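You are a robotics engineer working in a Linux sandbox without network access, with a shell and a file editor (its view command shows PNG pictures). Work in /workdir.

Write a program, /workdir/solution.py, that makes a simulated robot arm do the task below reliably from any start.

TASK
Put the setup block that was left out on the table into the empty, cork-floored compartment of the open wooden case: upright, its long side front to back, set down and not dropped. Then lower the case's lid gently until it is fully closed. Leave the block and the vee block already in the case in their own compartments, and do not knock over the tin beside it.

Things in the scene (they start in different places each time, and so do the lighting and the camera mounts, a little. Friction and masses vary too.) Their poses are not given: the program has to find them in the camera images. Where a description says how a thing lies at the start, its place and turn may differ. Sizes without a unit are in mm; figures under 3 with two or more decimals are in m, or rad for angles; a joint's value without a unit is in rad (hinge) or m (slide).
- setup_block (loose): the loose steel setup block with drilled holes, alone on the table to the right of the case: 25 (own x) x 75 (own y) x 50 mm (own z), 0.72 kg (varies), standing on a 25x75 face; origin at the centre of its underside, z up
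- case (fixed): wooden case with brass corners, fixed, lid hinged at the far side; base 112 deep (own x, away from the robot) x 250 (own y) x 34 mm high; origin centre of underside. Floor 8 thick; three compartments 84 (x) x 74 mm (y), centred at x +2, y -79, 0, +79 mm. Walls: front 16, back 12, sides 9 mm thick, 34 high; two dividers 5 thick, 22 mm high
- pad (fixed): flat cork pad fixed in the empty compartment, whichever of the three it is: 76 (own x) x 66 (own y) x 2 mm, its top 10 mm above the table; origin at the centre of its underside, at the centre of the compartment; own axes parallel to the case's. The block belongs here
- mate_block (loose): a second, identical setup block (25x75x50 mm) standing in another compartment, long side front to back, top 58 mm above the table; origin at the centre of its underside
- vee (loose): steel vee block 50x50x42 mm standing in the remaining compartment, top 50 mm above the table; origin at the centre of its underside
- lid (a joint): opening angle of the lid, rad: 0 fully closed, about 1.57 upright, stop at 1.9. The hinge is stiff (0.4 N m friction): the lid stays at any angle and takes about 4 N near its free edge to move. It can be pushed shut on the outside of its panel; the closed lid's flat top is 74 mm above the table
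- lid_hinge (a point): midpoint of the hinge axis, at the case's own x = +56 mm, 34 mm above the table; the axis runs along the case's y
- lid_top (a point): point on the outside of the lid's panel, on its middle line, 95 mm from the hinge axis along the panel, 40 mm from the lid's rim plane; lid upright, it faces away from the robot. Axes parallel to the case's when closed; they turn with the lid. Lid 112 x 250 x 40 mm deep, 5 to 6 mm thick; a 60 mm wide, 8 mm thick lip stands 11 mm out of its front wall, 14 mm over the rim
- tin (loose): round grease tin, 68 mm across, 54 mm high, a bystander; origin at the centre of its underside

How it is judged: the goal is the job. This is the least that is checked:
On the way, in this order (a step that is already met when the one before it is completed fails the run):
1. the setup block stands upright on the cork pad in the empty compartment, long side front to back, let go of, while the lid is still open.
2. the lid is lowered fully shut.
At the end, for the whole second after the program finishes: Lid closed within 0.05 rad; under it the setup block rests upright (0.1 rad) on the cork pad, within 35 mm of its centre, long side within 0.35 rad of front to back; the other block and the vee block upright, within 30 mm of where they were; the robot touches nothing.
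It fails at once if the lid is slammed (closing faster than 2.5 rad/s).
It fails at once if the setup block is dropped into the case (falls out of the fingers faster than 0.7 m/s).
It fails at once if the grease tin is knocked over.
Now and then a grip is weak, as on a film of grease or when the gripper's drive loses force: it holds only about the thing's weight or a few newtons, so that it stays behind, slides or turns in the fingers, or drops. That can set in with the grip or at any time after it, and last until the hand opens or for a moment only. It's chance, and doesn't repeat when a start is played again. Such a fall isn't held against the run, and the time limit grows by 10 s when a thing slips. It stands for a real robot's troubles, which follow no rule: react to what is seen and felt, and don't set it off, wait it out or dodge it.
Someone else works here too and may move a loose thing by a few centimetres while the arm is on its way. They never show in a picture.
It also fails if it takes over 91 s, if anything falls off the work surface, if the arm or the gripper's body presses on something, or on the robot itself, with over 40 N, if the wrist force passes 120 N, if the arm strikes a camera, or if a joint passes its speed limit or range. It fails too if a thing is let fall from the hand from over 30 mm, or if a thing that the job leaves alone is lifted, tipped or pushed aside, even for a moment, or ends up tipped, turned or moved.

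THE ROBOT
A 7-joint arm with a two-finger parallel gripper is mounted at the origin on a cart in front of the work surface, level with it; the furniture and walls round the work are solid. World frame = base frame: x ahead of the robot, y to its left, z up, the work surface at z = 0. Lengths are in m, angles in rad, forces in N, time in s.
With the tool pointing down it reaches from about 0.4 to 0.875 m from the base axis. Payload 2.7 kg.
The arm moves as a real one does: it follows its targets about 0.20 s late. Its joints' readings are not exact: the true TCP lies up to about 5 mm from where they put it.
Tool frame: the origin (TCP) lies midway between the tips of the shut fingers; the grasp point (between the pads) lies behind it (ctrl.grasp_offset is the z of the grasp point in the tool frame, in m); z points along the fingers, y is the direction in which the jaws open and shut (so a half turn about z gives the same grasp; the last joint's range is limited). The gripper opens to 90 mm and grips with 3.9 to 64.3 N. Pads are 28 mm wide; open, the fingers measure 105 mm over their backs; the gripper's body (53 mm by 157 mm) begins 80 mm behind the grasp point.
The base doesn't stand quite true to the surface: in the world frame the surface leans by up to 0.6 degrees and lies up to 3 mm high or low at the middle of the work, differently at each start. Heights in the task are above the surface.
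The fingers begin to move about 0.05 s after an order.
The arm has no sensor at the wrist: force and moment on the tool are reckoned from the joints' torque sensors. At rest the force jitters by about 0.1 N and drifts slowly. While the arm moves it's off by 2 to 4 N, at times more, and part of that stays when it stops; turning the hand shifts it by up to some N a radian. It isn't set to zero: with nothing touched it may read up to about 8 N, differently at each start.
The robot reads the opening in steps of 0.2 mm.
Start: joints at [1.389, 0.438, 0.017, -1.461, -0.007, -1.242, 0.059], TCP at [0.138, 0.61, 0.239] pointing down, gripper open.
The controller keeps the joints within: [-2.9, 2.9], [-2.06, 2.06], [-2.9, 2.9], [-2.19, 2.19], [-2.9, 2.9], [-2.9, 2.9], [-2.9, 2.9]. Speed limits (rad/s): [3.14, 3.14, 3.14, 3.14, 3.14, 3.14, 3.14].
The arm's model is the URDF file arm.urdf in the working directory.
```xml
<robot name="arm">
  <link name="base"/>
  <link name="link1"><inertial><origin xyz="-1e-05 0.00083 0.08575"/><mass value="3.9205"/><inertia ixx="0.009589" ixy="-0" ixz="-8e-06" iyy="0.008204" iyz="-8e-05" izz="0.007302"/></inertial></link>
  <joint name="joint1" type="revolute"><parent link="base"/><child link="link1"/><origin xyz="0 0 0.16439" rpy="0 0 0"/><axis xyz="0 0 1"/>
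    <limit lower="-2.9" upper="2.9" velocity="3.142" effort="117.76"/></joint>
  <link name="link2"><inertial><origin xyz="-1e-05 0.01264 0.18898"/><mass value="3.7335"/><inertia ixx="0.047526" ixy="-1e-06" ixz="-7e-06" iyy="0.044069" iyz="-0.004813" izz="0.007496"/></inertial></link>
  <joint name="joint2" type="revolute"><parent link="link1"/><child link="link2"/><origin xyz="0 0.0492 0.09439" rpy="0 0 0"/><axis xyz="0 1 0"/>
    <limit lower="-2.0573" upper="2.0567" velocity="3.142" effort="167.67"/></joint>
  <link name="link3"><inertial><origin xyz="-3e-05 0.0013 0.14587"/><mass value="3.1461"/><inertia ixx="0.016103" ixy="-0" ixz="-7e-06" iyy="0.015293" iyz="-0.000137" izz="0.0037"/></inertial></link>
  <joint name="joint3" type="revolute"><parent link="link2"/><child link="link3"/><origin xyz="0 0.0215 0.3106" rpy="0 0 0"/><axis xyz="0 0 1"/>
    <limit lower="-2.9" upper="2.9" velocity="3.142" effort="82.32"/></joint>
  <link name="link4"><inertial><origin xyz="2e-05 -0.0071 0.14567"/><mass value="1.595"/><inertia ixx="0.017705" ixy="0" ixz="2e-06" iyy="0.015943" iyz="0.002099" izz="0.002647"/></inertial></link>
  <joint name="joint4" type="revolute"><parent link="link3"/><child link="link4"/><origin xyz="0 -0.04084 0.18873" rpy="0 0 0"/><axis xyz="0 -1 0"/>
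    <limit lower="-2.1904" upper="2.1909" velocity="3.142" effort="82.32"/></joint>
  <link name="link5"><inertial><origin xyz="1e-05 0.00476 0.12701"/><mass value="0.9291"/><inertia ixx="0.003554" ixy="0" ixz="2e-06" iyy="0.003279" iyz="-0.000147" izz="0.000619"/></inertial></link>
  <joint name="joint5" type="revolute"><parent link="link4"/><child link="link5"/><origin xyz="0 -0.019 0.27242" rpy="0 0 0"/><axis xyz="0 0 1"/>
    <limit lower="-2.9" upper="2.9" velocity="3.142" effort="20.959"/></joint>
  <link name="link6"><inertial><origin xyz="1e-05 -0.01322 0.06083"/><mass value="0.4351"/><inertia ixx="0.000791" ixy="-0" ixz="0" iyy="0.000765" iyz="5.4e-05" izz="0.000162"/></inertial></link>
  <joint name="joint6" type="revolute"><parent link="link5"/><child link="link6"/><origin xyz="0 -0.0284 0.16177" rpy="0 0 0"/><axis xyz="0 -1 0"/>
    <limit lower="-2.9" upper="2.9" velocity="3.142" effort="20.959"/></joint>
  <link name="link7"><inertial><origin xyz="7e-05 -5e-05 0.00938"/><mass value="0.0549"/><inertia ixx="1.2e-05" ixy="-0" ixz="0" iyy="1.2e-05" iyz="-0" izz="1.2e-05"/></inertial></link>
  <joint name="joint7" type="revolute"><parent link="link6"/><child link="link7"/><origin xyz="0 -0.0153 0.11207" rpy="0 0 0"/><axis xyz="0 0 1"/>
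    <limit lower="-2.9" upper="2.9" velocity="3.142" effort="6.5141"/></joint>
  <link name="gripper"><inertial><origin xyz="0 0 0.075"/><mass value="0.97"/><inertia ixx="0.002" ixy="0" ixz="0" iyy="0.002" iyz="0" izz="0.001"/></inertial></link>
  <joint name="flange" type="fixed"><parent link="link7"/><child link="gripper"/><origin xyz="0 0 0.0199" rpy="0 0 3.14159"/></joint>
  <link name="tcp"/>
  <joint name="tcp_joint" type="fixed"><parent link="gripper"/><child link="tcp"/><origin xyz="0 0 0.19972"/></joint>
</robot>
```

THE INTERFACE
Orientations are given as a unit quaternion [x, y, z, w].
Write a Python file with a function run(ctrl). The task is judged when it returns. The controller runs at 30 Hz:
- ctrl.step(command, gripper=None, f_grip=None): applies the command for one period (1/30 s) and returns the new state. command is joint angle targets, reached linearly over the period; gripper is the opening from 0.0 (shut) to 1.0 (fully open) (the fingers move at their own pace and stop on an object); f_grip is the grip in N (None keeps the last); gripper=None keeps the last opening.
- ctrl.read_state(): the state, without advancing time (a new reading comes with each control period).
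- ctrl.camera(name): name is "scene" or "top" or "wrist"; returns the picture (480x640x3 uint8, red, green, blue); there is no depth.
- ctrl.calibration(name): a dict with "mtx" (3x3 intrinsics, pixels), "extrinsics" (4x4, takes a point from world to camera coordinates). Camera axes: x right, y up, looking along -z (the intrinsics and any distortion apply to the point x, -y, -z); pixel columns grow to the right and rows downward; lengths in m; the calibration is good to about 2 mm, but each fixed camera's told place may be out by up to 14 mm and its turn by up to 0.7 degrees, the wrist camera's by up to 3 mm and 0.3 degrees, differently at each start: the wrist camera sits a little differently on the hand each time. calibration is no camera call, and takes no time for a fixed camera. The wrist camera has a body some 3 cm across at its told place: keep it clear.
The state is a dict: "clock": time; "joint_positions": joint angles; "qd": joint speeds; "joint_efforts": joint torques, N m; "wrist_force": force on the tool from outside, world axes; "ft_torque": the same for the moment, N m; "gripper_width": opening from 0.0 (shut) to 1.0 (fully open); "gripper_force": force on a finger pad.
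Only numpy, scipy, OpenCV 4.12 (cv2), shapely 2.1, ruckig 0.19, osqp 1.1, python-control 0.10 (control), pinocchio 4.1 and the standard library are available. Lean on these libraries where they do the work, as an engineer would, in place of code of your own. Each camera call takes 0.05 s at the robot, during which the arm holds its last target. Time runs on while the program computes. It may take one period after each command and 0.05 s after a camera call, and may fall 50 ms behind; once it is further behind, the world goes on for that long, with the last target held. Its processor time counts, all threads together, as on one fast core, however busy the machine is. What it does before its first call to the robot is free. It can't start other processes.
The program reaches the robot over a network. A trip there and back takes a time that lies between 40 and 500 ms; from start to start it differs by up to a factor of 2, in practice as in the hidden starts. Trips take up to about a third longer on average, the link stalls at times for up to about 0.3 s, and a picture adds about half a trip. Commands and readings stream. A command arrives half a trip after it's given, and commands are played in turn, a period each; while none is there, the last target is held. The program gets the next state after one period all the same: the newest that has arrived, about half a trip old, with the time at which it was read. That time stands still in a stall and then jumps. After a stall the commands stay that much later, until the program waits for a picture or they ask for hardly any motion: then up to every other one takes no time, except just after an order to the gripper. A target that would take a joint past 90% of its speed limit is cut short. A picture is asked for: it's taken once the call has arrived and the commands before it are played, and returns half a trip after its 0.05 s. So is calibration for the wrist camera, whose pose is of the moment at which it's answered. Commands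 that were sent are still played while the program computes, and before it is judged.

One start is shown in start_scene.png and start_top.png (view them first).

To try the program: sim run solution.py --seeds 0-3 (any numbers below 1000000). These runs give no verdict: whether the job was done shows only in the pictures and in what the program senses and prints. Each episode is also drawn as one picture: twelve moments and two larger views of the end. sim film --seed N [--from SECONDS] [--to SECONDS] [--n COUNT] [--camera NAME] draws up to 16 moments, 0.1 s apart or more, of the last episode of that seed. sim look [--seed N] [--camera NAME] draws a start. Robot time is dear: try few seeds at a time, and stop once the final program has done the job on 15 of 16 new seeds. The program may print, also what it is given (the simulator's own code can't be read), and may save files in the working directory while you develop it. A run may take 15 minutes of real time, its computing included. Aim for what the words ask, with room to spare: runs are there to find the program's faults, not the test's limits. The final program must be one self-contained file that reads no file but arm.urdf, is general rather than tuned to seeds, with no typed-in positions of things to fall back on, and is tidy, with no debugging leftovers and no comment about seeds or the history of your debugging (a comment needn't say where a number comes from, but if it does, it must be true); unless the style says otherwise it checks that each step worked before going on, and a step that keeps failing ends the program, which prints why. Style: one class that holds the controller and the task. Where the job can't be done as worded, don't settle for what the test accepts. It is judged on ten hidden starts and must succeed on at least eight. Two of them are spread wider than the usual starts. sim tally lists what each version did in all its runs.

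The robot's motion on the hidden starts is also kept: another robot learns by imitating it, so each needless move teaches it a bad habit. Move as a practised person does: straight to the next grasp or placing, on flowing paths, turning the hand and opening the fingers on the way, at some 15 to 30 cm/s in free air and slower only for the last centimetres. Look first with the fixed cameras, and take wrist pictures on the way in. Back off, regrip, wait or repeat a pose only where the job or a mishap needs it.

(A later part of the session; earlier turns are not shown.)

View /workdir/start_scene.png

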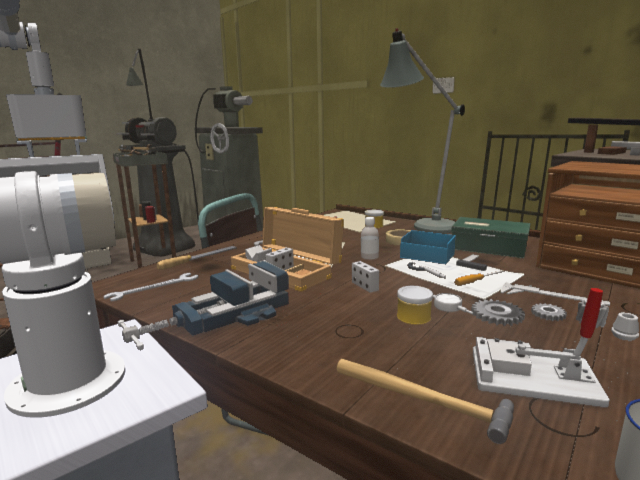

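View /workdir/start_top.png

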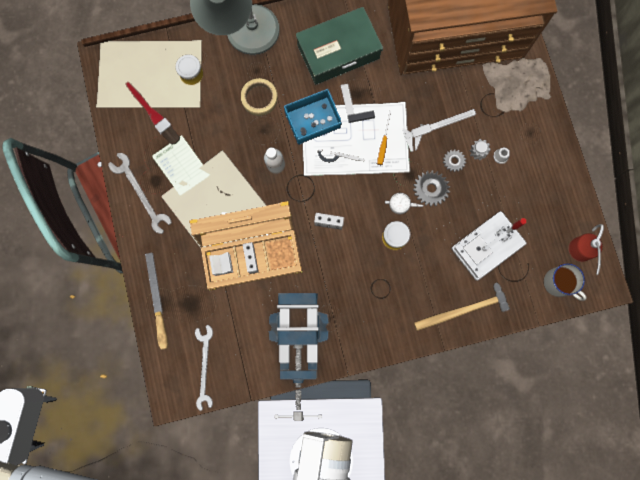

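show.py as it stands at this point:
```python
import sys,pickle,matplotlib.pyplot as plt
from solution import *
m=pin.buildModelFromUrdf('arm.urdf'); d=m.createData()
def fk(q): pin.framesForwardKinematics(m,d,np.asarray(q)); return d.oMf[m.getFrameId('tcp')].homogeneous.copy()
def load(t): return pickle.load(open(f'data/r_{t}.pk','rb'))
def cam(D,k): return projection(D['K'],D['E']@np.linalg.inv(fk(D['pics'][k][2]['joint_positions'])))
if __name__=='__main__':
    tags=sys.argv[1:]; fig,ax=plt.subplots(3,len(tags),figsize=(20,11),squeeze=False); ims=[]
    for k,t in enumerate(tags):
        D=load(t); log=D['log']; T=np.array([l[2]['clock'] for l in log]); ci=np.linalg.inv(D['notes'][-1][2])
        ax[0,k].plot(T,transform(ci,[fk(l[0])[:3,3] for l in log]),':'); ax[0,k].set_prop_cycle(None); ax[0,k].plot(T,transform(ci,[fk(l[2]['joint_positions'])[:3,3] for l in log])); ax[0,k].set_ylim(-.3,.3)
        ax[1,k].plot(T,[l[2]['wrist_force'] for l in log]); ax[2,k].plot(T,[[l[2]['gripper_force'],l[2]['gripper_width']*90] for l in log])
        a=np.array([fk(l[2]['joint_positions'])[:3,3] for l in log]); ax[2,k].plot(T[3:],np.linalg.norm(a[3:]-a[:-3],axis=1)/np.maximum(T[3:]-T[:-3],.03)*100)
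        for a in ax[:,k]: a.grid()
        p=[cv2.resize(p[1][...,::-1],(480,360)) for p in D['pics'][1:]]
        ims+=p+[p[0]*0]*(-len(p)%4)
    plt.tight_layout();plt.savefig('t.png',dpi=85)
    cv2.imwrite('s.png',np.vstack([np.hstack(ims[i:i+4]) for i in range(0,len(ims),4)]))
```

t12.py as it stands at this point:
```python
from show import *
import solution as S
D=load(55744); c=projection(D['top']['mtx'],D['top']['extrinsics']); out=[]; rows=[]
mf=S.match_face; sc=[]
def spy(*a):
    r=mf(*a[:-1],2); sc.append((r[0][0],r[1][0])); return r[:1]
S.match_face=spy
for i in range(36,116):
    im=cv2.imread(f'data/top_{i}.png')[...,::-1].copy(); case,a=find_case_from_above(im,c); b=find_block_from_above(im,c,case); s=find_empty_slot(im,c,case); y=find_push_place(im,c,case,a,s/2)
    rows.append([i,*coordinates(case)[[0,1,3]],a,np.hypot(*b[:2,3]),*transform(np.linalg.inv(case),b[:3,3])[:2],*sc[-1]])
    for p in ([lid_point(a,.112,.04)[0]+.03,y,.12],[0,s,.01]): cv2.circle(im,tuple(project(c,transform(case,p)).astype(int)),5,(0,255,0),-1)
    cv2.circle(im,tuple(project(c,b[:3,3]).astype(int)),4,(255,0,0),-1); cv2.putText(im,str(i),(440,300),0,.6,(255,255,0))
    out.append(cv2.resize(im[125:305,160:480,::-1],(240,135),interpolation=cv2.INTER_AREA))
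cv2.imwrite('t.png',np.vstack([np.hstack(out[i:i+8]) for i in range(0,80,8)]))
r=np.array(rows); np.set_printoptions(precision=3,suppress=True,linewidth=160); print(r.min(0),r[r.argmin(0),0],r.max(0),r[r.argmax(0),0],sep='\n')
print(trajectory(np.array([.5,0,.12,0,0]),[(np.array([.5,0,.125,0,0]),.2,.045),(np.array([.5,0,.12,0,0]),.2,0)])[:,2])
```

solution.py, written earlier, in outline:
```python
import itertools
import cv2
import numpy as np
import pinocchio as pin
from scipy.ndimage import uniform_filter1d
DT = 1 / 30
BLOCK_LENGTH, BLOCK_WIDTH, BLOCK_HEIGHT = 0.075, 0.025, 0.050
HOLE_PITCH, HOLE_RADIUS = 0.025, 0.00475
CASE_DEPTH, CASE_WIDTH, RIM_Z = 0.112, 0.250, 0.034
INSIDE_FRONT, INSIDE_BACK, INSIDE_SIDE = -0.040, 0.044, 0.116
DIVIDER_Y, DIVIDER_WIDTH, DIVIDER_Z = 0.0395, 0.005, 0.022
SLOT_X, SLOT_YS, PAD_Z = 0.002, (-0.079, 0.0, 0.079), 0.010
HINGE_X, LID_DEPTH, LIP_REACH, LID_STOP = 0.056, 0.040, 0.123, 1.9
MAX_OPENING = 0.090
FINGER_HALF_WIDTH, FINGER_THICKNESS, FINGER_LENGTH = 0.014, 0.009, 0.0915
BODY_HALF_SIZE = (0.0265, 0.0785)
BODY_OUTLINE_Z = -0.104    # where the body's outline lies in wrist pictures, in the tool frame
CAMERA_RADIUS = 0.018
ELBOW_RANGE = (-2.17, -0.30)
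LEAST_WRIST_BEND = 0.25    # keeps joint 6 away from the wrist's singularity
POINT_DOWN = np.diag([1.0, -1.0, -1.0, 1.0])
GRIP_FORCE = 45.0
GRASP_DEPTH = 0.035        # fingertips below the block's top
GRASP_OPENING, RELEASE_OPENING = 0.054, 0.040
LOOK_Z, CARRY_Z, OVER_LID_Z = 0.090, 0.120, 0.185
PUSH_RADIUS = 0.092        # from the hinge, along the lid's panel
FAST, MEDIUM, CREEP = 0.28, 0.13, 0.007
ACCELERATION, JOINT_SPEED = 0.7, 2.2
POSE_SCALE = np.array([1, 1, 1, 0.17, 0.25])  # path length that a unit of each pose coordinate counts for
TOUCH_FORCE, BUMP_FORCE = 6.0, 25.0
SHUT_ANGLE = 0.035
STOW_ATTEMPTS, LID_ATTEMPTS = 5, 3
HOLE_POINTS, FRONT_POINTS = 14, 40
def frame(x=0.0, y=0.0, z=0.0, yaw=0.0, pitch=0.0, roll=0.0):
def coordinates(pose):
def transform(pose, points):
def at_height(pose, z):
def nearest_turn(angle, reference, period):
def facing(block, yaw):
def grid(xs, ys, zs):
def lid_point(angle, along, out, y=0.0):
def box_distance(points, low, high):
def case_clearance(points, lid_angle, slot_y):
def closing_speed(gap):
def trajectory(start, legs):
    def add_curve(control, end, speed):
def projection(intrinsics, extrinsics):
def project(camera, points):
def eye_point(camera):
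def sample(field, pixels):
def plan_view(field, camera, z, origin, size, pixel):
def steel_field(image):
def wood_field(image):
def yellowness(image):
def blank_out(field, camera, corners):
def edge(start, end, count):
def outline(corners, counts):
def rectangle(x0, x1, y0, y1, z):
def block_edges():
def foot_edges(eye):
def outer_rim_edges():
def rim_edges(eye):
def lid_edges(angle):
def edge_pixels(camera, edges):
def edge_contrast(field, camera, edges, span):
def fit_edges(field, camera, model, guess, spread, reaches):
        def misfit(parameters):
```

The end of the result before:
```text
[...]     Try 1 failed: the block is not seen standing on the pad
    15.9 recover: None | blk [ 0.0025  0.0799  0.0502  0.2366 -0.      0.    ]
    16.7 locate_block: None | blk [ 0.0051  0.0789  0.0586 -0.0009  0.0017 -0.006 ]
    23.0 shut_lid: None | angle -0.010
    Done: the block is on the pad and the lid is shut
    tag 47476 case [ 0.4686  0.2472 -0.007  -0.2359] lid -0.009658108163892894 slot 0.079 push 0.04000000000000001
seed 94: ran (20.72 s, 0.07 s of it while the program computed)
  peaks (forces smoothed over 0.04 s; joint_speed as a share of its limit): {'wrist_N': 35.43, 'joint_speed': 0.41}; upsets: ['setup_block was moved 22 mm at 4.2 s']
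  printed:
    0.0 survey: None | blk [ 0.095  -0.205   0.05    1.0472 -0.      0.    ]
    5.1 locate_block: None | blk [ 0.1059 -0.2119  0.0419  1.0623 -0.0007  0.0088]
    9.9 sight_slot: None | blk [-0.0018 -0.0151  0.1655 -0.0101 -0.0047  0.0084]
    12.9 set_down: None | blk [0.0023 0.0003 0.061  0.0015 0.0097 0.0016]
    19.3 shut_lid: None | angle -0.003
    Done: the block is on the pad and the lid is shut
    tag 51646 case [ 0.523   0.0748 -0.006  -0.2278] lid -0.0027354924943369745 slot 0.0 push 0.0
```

```bash
cd /workdir; python show.py 52739 47476 53429
```

View /workdir/t.png

View /workdir/s.png

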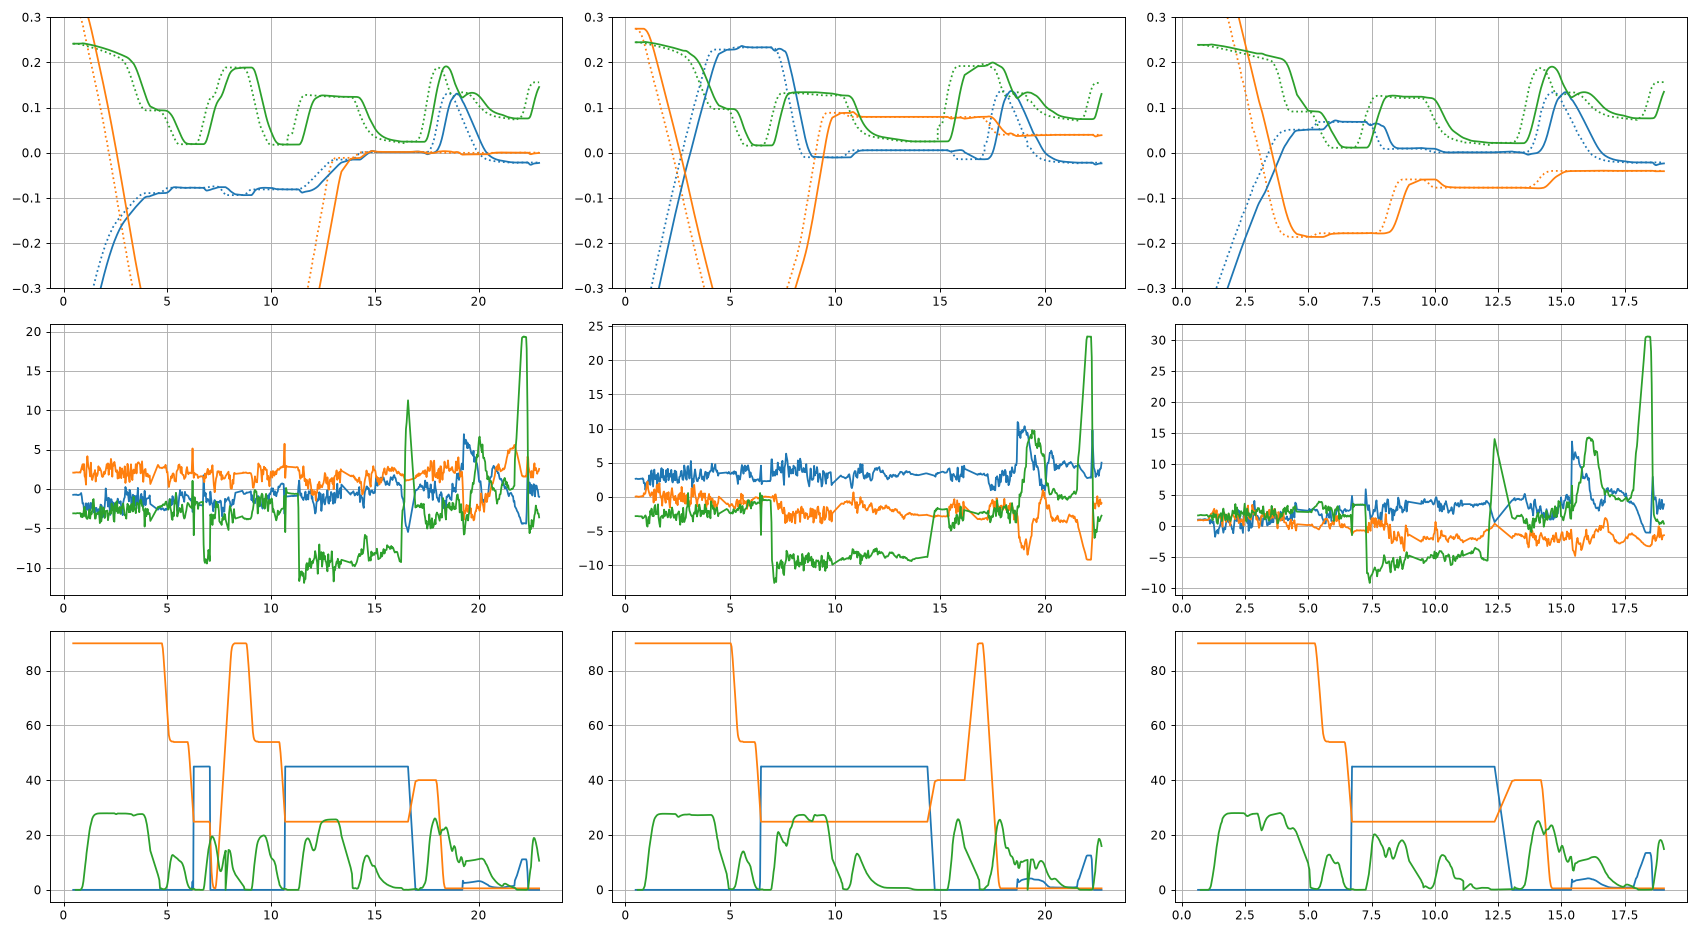

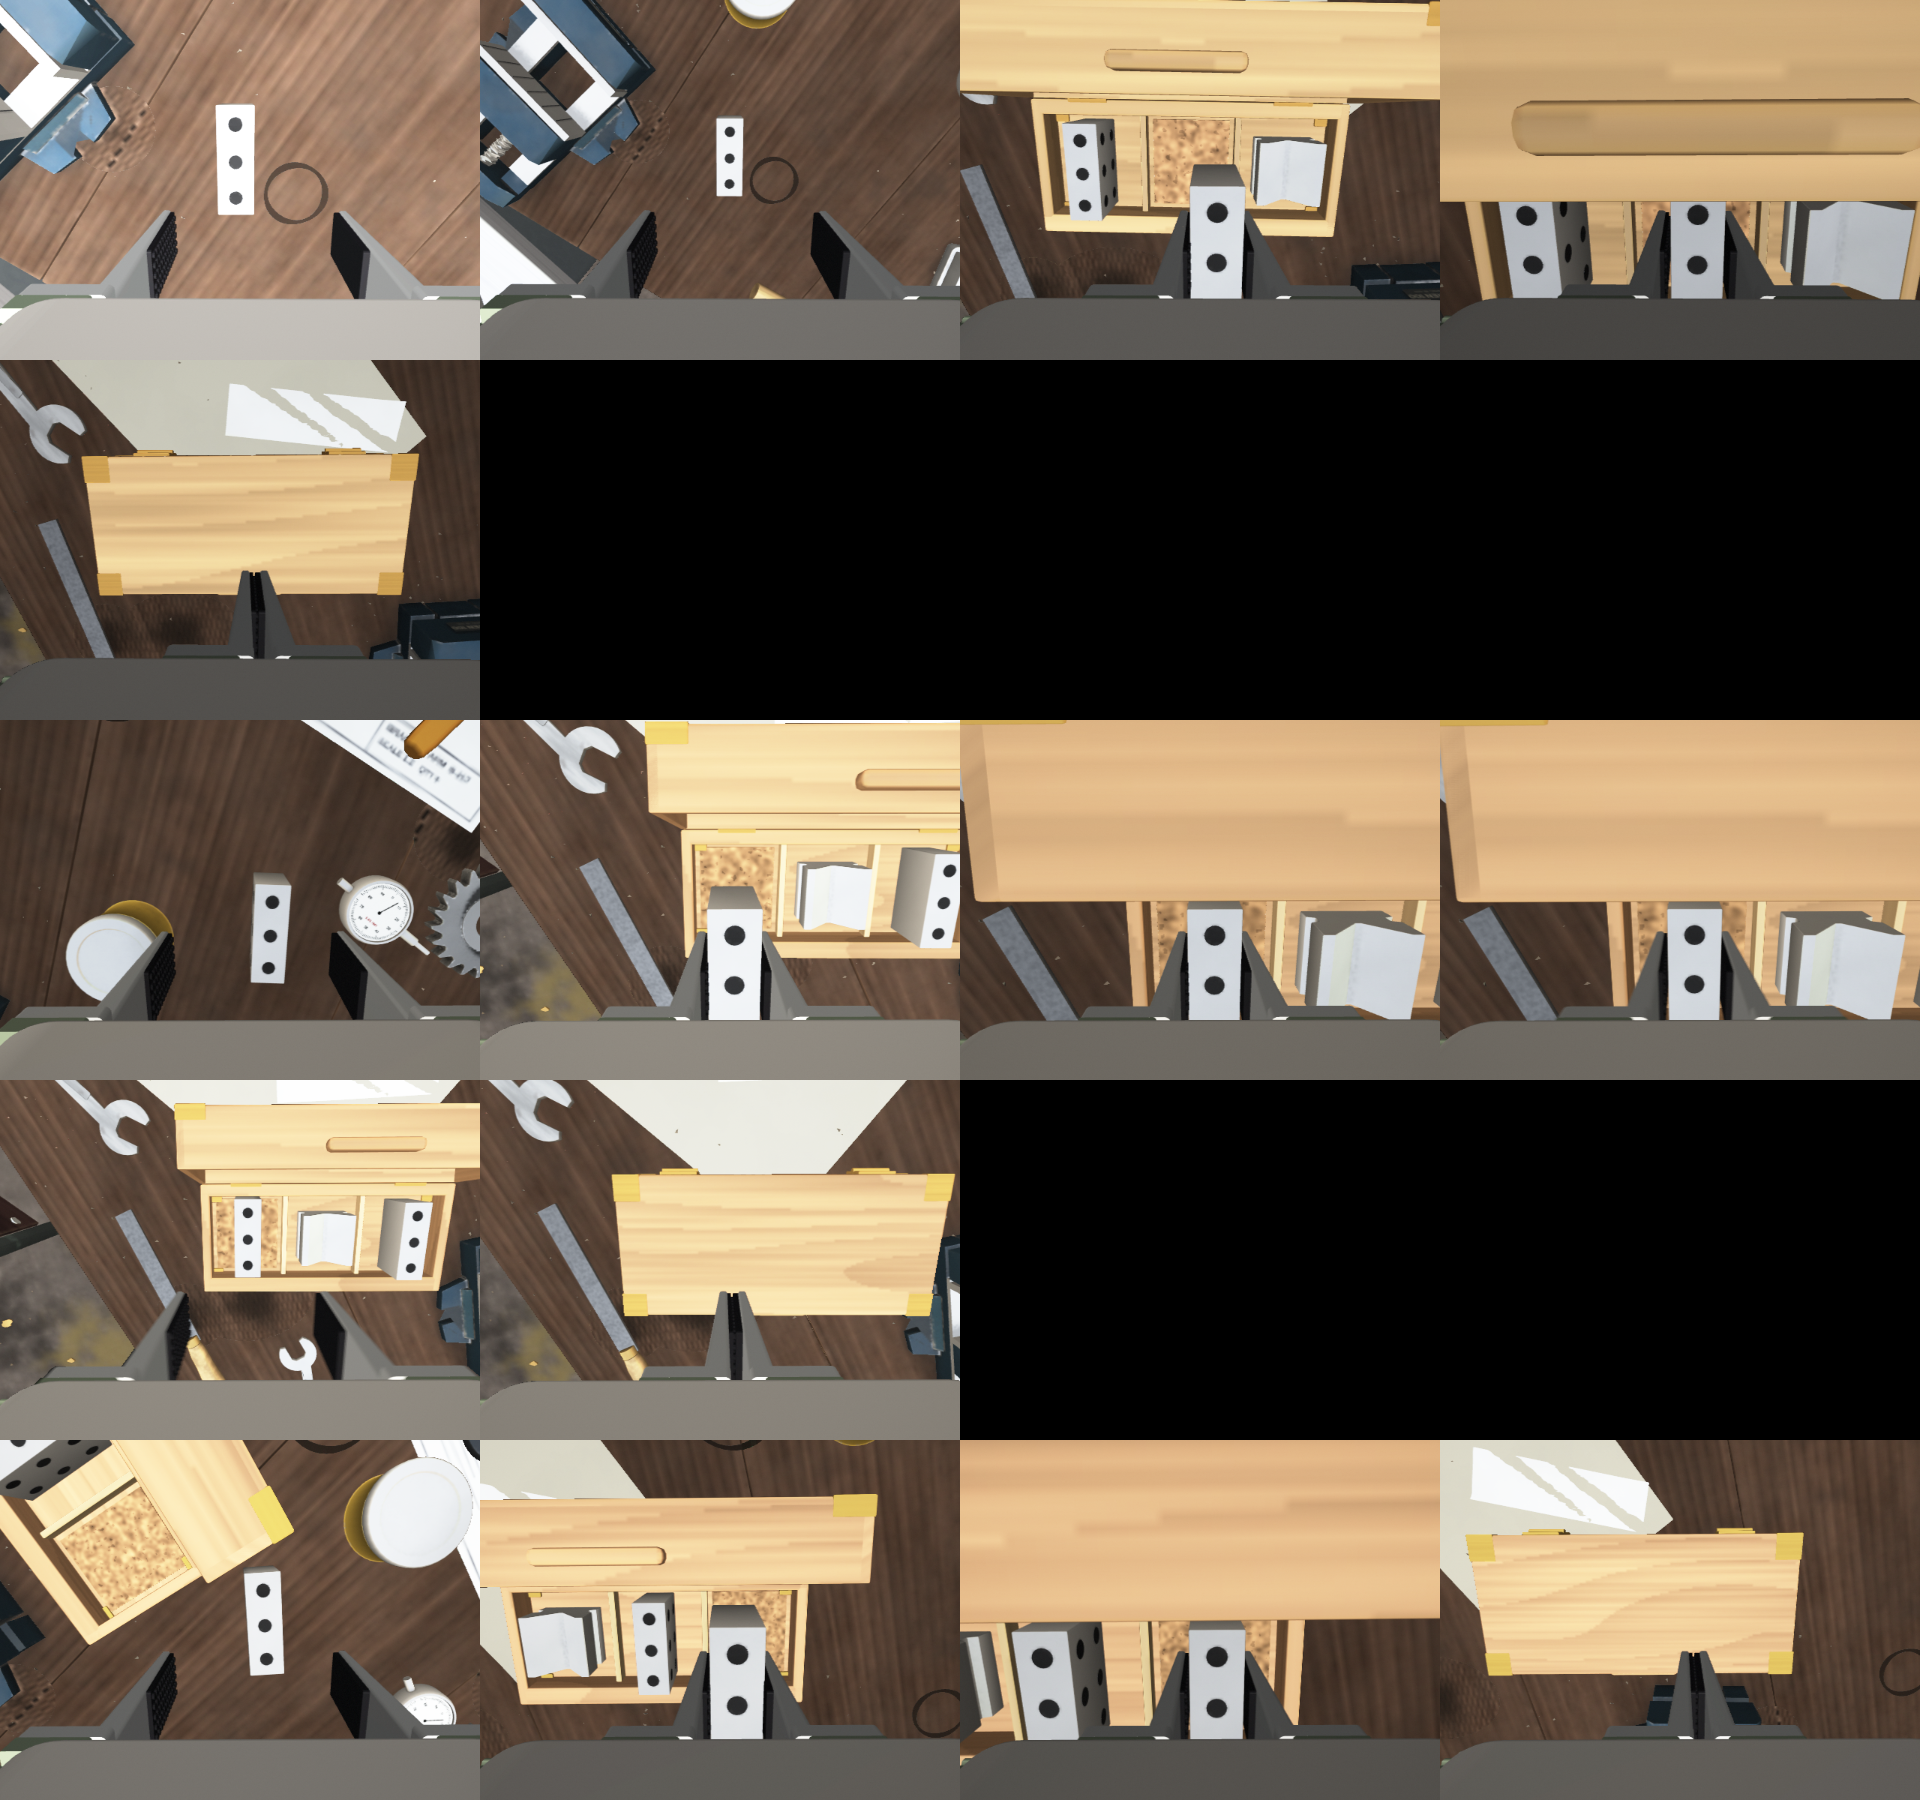

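```bash
cd /workdir; cat > t13.py <<'E'
from show import *
import solution as S, glob,sys
np.set_printoptions(precision=1,suppress=True,linewidth=260)
fe=S.fit_edges; last={}
def spy(*a):
    p,s=fe(*a); last['s']=s; last['e']=a[2](p); return p,s
S.fit_edges=spy
out=[]
for fn in sorted(glob.glob('data/r_*.pk')):
    D=pickle.load(open(fn,'rb')); N=[i for i,n in enumerate(D['notes']) if n[0]=='sight_slot']
    if not N: continue
    n=D['notes'][N[-1]]; k=n[1]-1; st=D['pics'][k][2]; im=D['pics'][k][1]; T=fk(st['joint_positions']-.13*st['qd']); c=projection(D['K'],D['E']@np.linalg.inv(T))
    body=transform(T,grid((-.0265,.0265),(-.0785,.0785),(-.104,-.134)))
    f=steel_field(im); blank_out(f,c,body); bs=find_blocks(f,c,T[:3,3],.3)
    f=wood_field(im); blank_out(f,c,body); blank_out(f,c,transform(bs[0],grid((-.0395,.0395),(-.0145,.0145),(0,-.05)))); blank_out(f,c,transform(T,grid((-.016,.016),(-.0235,.0235),(0,-.0915))))
    case=refine_case(f,c,D['notes'][N[-1]-1][2]); s=last['s']
    L=[l for l in D['log'] if l[2]['clock']>st['clock']]; F=np.array([l[2]['wrist_force'][2] for l in L]); j=np.argmax(F>np.median(F[:30])+5)
    touch=fk(L[j][2]['joint_positions'])[2,3]+bs[0][2,3]-T[2,3]-.06 if j else np.nan
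    print(fn[7:12],'slot',round(transform(np.linalg.inv(case),T[:3,3])[1],2),'xz',case[[0,2],3]*1e3,'mate-case',[round((b[2,3]-.058-case[2,3])*1e3,1) for b in bs[1:]],'touch-case',round((touch-case[2,3])*1e3,1),''.join('.' if np.isnan(v) else str(int(v)) for v in s[40:]))
    if fn[7:12] in('47476','54393','51636','54201'):
        im=cv2.resize(im,None,fx=1.5,fy=1.5)
        for q,v in zip(project(c,last['e'][:,0]),s): cv2.circle(im,tuple(np.round(q*1.5).astype(int)),1,(0,160,0) if v==1 else (255,0,0) if v==0 else (0,0,255),-1)
        out.append(im[:560,:,::-1])
cv2.imwrite('s.png',np.vstack([np.hstack(out[:2]),np.hstack(out[2:4])]))
E
python t13.py
```

View /workdir/s.png

```text
47476 slot 0.09 xz [471.7  -0.2] mate-case [np.float64(-5.5)] touch-case -5.9 ................1111111111111...0000000111111111111111111111..............1111111111............111111111111000000000000
49191 slot 0.07 xz [496.5  -4.8] mate-case [np.float64(0.0)] touch-case -0.3 ................111111111111111100000011111111111111111111..............111111111111..........111111111111111111111.....
50236 slot -0.02 xz [511.5  -0.3] mate-case [np.float64(1.2)] touch-case 0.7 11111111111111111111111111111111100000011...............111111111111111111111111111111111111111111111111111111111.......
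51636 slot 0.07 xz [521.2   0.6] mate-case [np.float64(0.0)] touch-case 0.8 ................11111111111111110000001111111111111111111...............111111111111........1111111111111111111111......
51646 slot -0.02 xz [523.   -6.2] mate-case [np.float64(0.7)] touch-case 1.2 111111111111111111111111111111111111111..................111111111000001111111111111111111111111111111111111111.........
51962 slot 0.01 xz [518.7  -3.4] mate-case [np.float64(0.7)] touch-case 1.1 111111111111111111111111111111111000001111111................11111111111111111111111......111111111111111111111111111111
52739 slot -0.02 xz [534.9  -3.8] mate-case [np.float64(-0.5)] touch-case 0.4 11111111111111111111111111111111111111111...............111111111100000111111111111111111111111011111111111111111.......
52899 slot 0.08 xz [532.4  -4.9] mate-case [np.float64(0.8)] touch-case 1.1 ................111111111111111111111111111111110000001111..............111111111111.......11111111111111111111111......
53360 slot 0.08 xz [537.5  -4.4] mate-case [np.float64(0.5)] touch-case 2.8 ................1111111111111111111111111111111100000011111..............11111111111............11111111111111111111111.
53429 slot -0.06 xz [520.5  -1.3] mate-case [np.float64(0.3)] touch-case 1.0 11111111111111111111111111111111.................10000001111111111111111111111111111...........1111111111111111111111111
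54201 slot -0.09 xz [544.5  -4.8] mate-case [np.float64(-0.2)] touch-case -0.2 .......111111111..........................11111111111111111111111100000011..........11111111111111111111111111111.......
54368 slot 0.01 xz [536.6  -4.2] mate-case [np.float64(-0.1)] touch-case -0.1 111111111111111111111111111111111000001111111.................1111111111111111111111.........11111111111111111111111111.
54393 slot 0.09 xz [530.9  -2.2] mate-case [np.float64(-2.2)] touch-case -1.1 ................1111111111......000000111111111111111111111.................11111111............0001111111110000000000..
54845 slot 0.02 xz [559.3  -4.8] mate-case [np.float64(0.2)] touch-case 1.1 11111111111111111111111111111111000000111111111...............1111111111111111111111.......11111111111111111111111111111
55402 slot -0.07 xz [549.5  -4.9] mate-case [np.float64(0.3)] touch-case 1.1 .1111111111111111111111111111111...............1111111111111111111000000111111111111.......000000000000000001111111111..
55744 slot -0.09 xz [578.   -8.9] mate-case [np.float64(0.2)] touch-case 1.0 ....111111111111...........................111111100000011111111111111111111........111111111111111111111111111111......
55913 slot 0.0 xz [571.  -6.] mate-case [np.float64(0.9)] touch-case 2.1 11111111111111111111111111111111100000111111...............1111111111111111111111111111111111111111111111111111111111111
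56257 slot 0.08 xz [566.1  -4.3] mate-case [np.float64(-0.5)] touch-case 54.8 ................10111111111111..000000111111111111111111111...............1111111111............11111111111111111111111.
56362 slot 0.08 xz [555.5  -1. ] mate-case [np.float64(0.3)] touch-case 1.3 ................11111111111111..11111111111111110000001111..................11111111............111111111111111111111...
57483 slot 0.02 xz [553.4  -3.2] mate-case [np.float64(-0.1)] touch-case 21.9 111111111111111001111111111111111111111111111...................10000001111111111111.........111111111111111111111111111
58513 slot -0.07 xz [603.5  -1.5] mate-case [np.float64(0.1)] touch-case 1.3 1111111111111111.......1111111111..........11111110000001111111111111111111111111111111111111111111111111111111111111111
59000 slot -0.07 xz [585.7  -0.1] mate-case [np.float64(-0.1)] touch-case 0.3 1111111111111111..11111111111111..............11110000001111111111111111111111111111.....1111111111111111111111111111111
59119 slot 0.07 xz [591.3  -5.5] mate-case [np.float64(0.4)] touch-case 1.4 1111111.........1111111111111111000000111111111111111111................11111111111111111111111111111111111111111.......
59251 slot 0.0 xz [580.3  -5.4] mate-case [np.float64(0.1)] touch-case 0.6 111111111111111111111111111111111111111111..................111110000001111111111111...111111111111111111111111111.11...
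60231 slot -0.08 xz [600.4  -1.3] mate-case [np.float64(0.6)] touch-case -0.3 ....111111111111...........11111............11111111111111111111110000001111111111...11111111111111111111111111111111...
```

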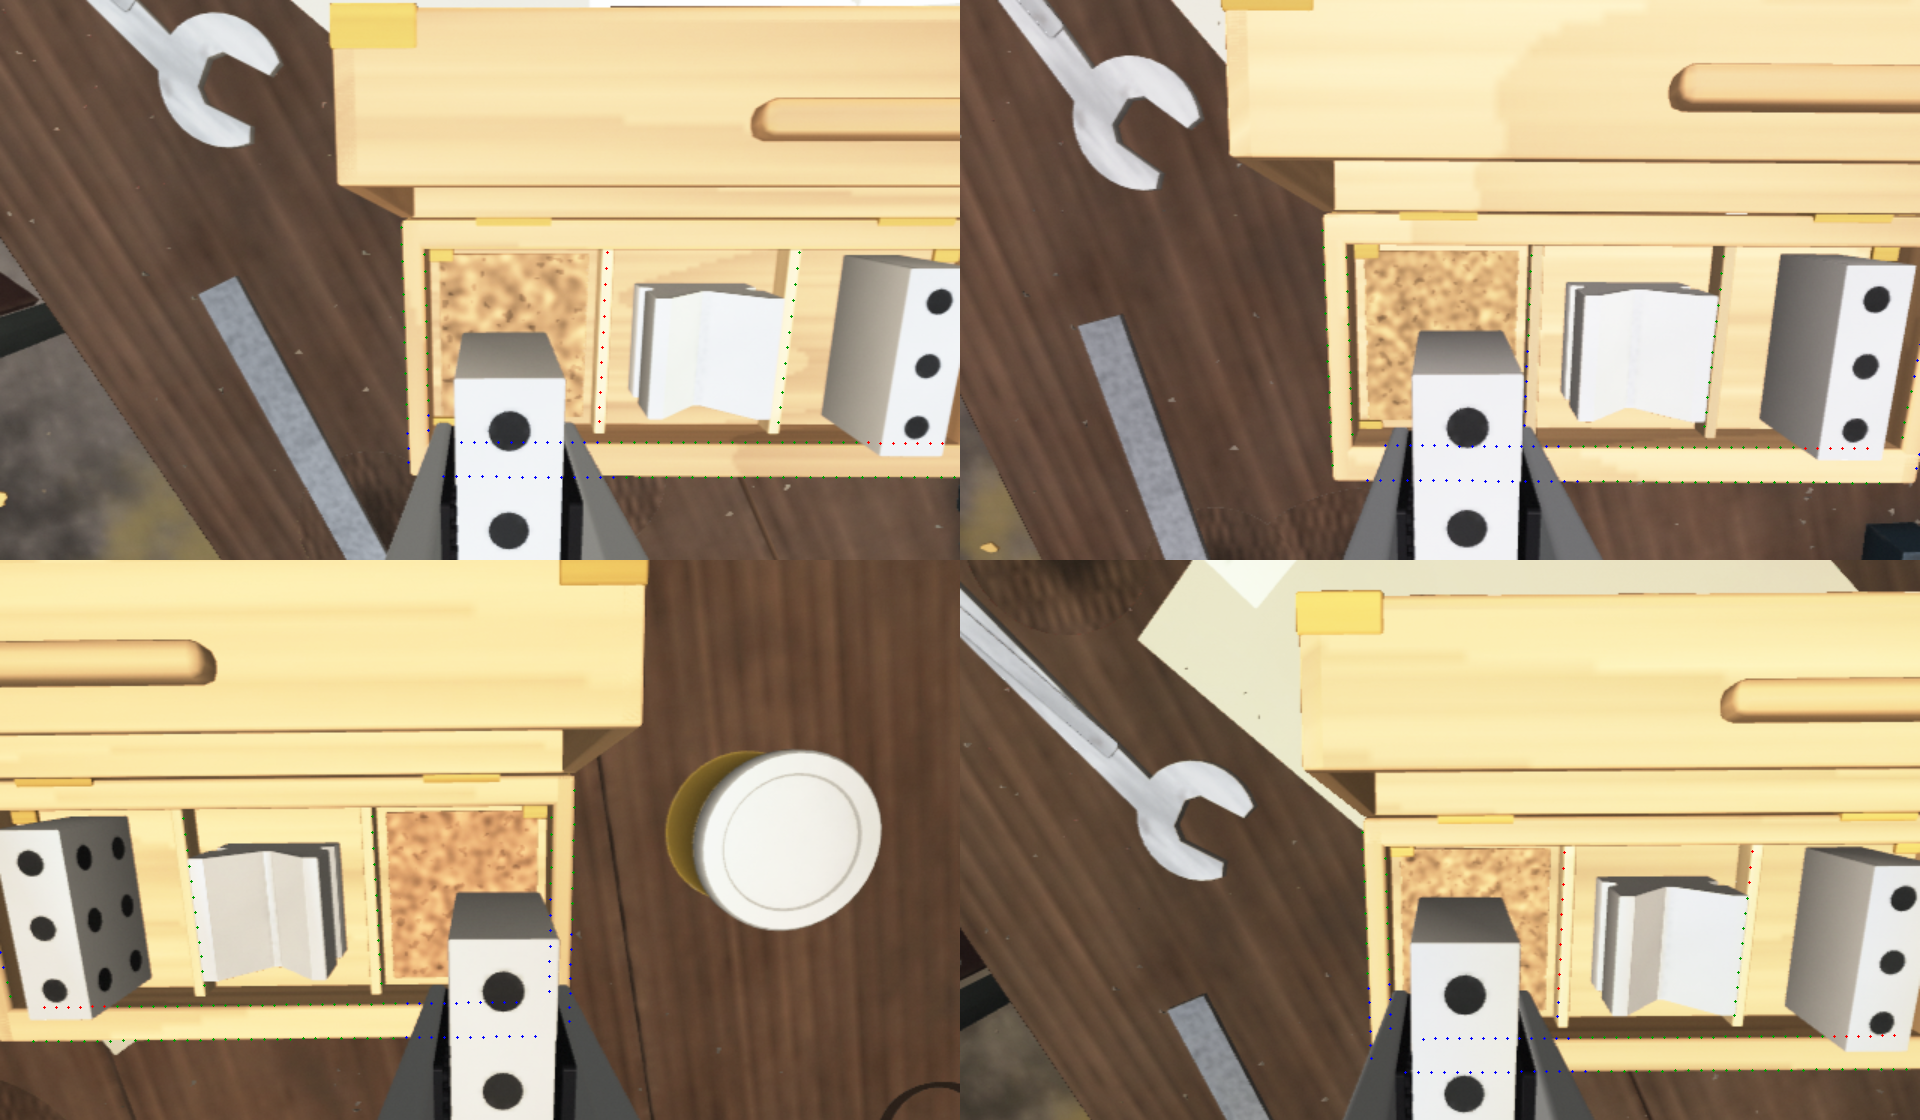

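```bash
cd /workdir; for w in 1.0 0.75; do sed -i -E "s/np.float32\(\[1.0, 1.0, -[0-9.]+\]\)/np.float32([1.0, 1.0, -$w])/" solution.py; echo w=$w; python t13.py | sed 's/np.float64//' | awk '{print $1,$(NF-3),$(NF-1)}' | xargs -n 27; python t12.py | head -3; done
```

```text
w=1.0
47476 [(2.2)] 1.9 49191 [(0.0)] -0.4 50236 [(1.2)] 0.7 51636 [(0.0)] 0.8 51646 [(0.8)] 1.3 51962 [(0.7)] 1.1 52739 [(-0.5)] 0.4 52899 [(0.6)] 1.0 53360 [(0.5)] 2.8
53429 [(0.2)] 0.9 54201 [(-0.2)] -0.3 54368 [(-0.1)] -0.1 54393 [(-0.6)] 0.4 54845 [(0.2)] 1.0 55402 [(0.5)] 1.3 55744 [(0.1)] 1.0 55913 [(0.9)] 2.1 56257 [(-0.5)] 54.9
56362 [(0.2)] 1.2 57483 [(-0.1)] 21.9 58513 [(0.1)] 1.2 59000 [(-0.1)] 0.2 59119 [(0.4)] 1.4 59251 [(0.1)] 0.6 60231 [(0.6)] -0.3
[36.     0.445  0.004 -0.248  1.26   0.416 -0.225 -0.518  0.896  0.657]
[ 36. 112.  38.  79.  53. 109.  73.  37. 112.  72.]
[115.      0.603   0.287   0.258   1.76    0.639   0.233  -0.167   0.983   0.787]
w=0.75
47476 [(2.1)] 1.8 49191 [(0.0)] -0.4 50236 [(1.2)] 0.7 51636 [(0.0)] 0.8 51646 [(0.7)] 1.2 51962 [(0.7)] 1.1 52739 [(-0.5)] 0.4 52899 [(0.6)] 0.9 53360 [(0.5)] 2.8
53429 [(0.2)] 0.9 54201 [(-0.2)] -0.2 54368 [(-0.1)] -0.1 54393 [(-0.8)] 0.3 54845 [(0.2)] 1.0 55402 [(0.5)] 1.3 55744 [(0.2)] 1.1 55913 [(0.9)] 2.1 56257 [(-0.5)] 54.8
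56362 [(0.1)] 1.2 57483 [(-0.1)] 21.8 58513 [(0.1)] 1.2 59000 [(-0.1)] 0.2 59119 [(0.4)] 1.3 59251 [(0.1)] 0.6 60231 [(0.6)] -0.3
[36.     0.445  0.004 -0.249  1.25   0.416 -0.225 -0.518  0.898  0.656]
[ 36. 112.  38.  79.  53. 109.  73.  37. 112.  72.]
[115.      0.603   0.287   0.258   1.75    0.639   0.233  -0.167   0.982   0.788]
```

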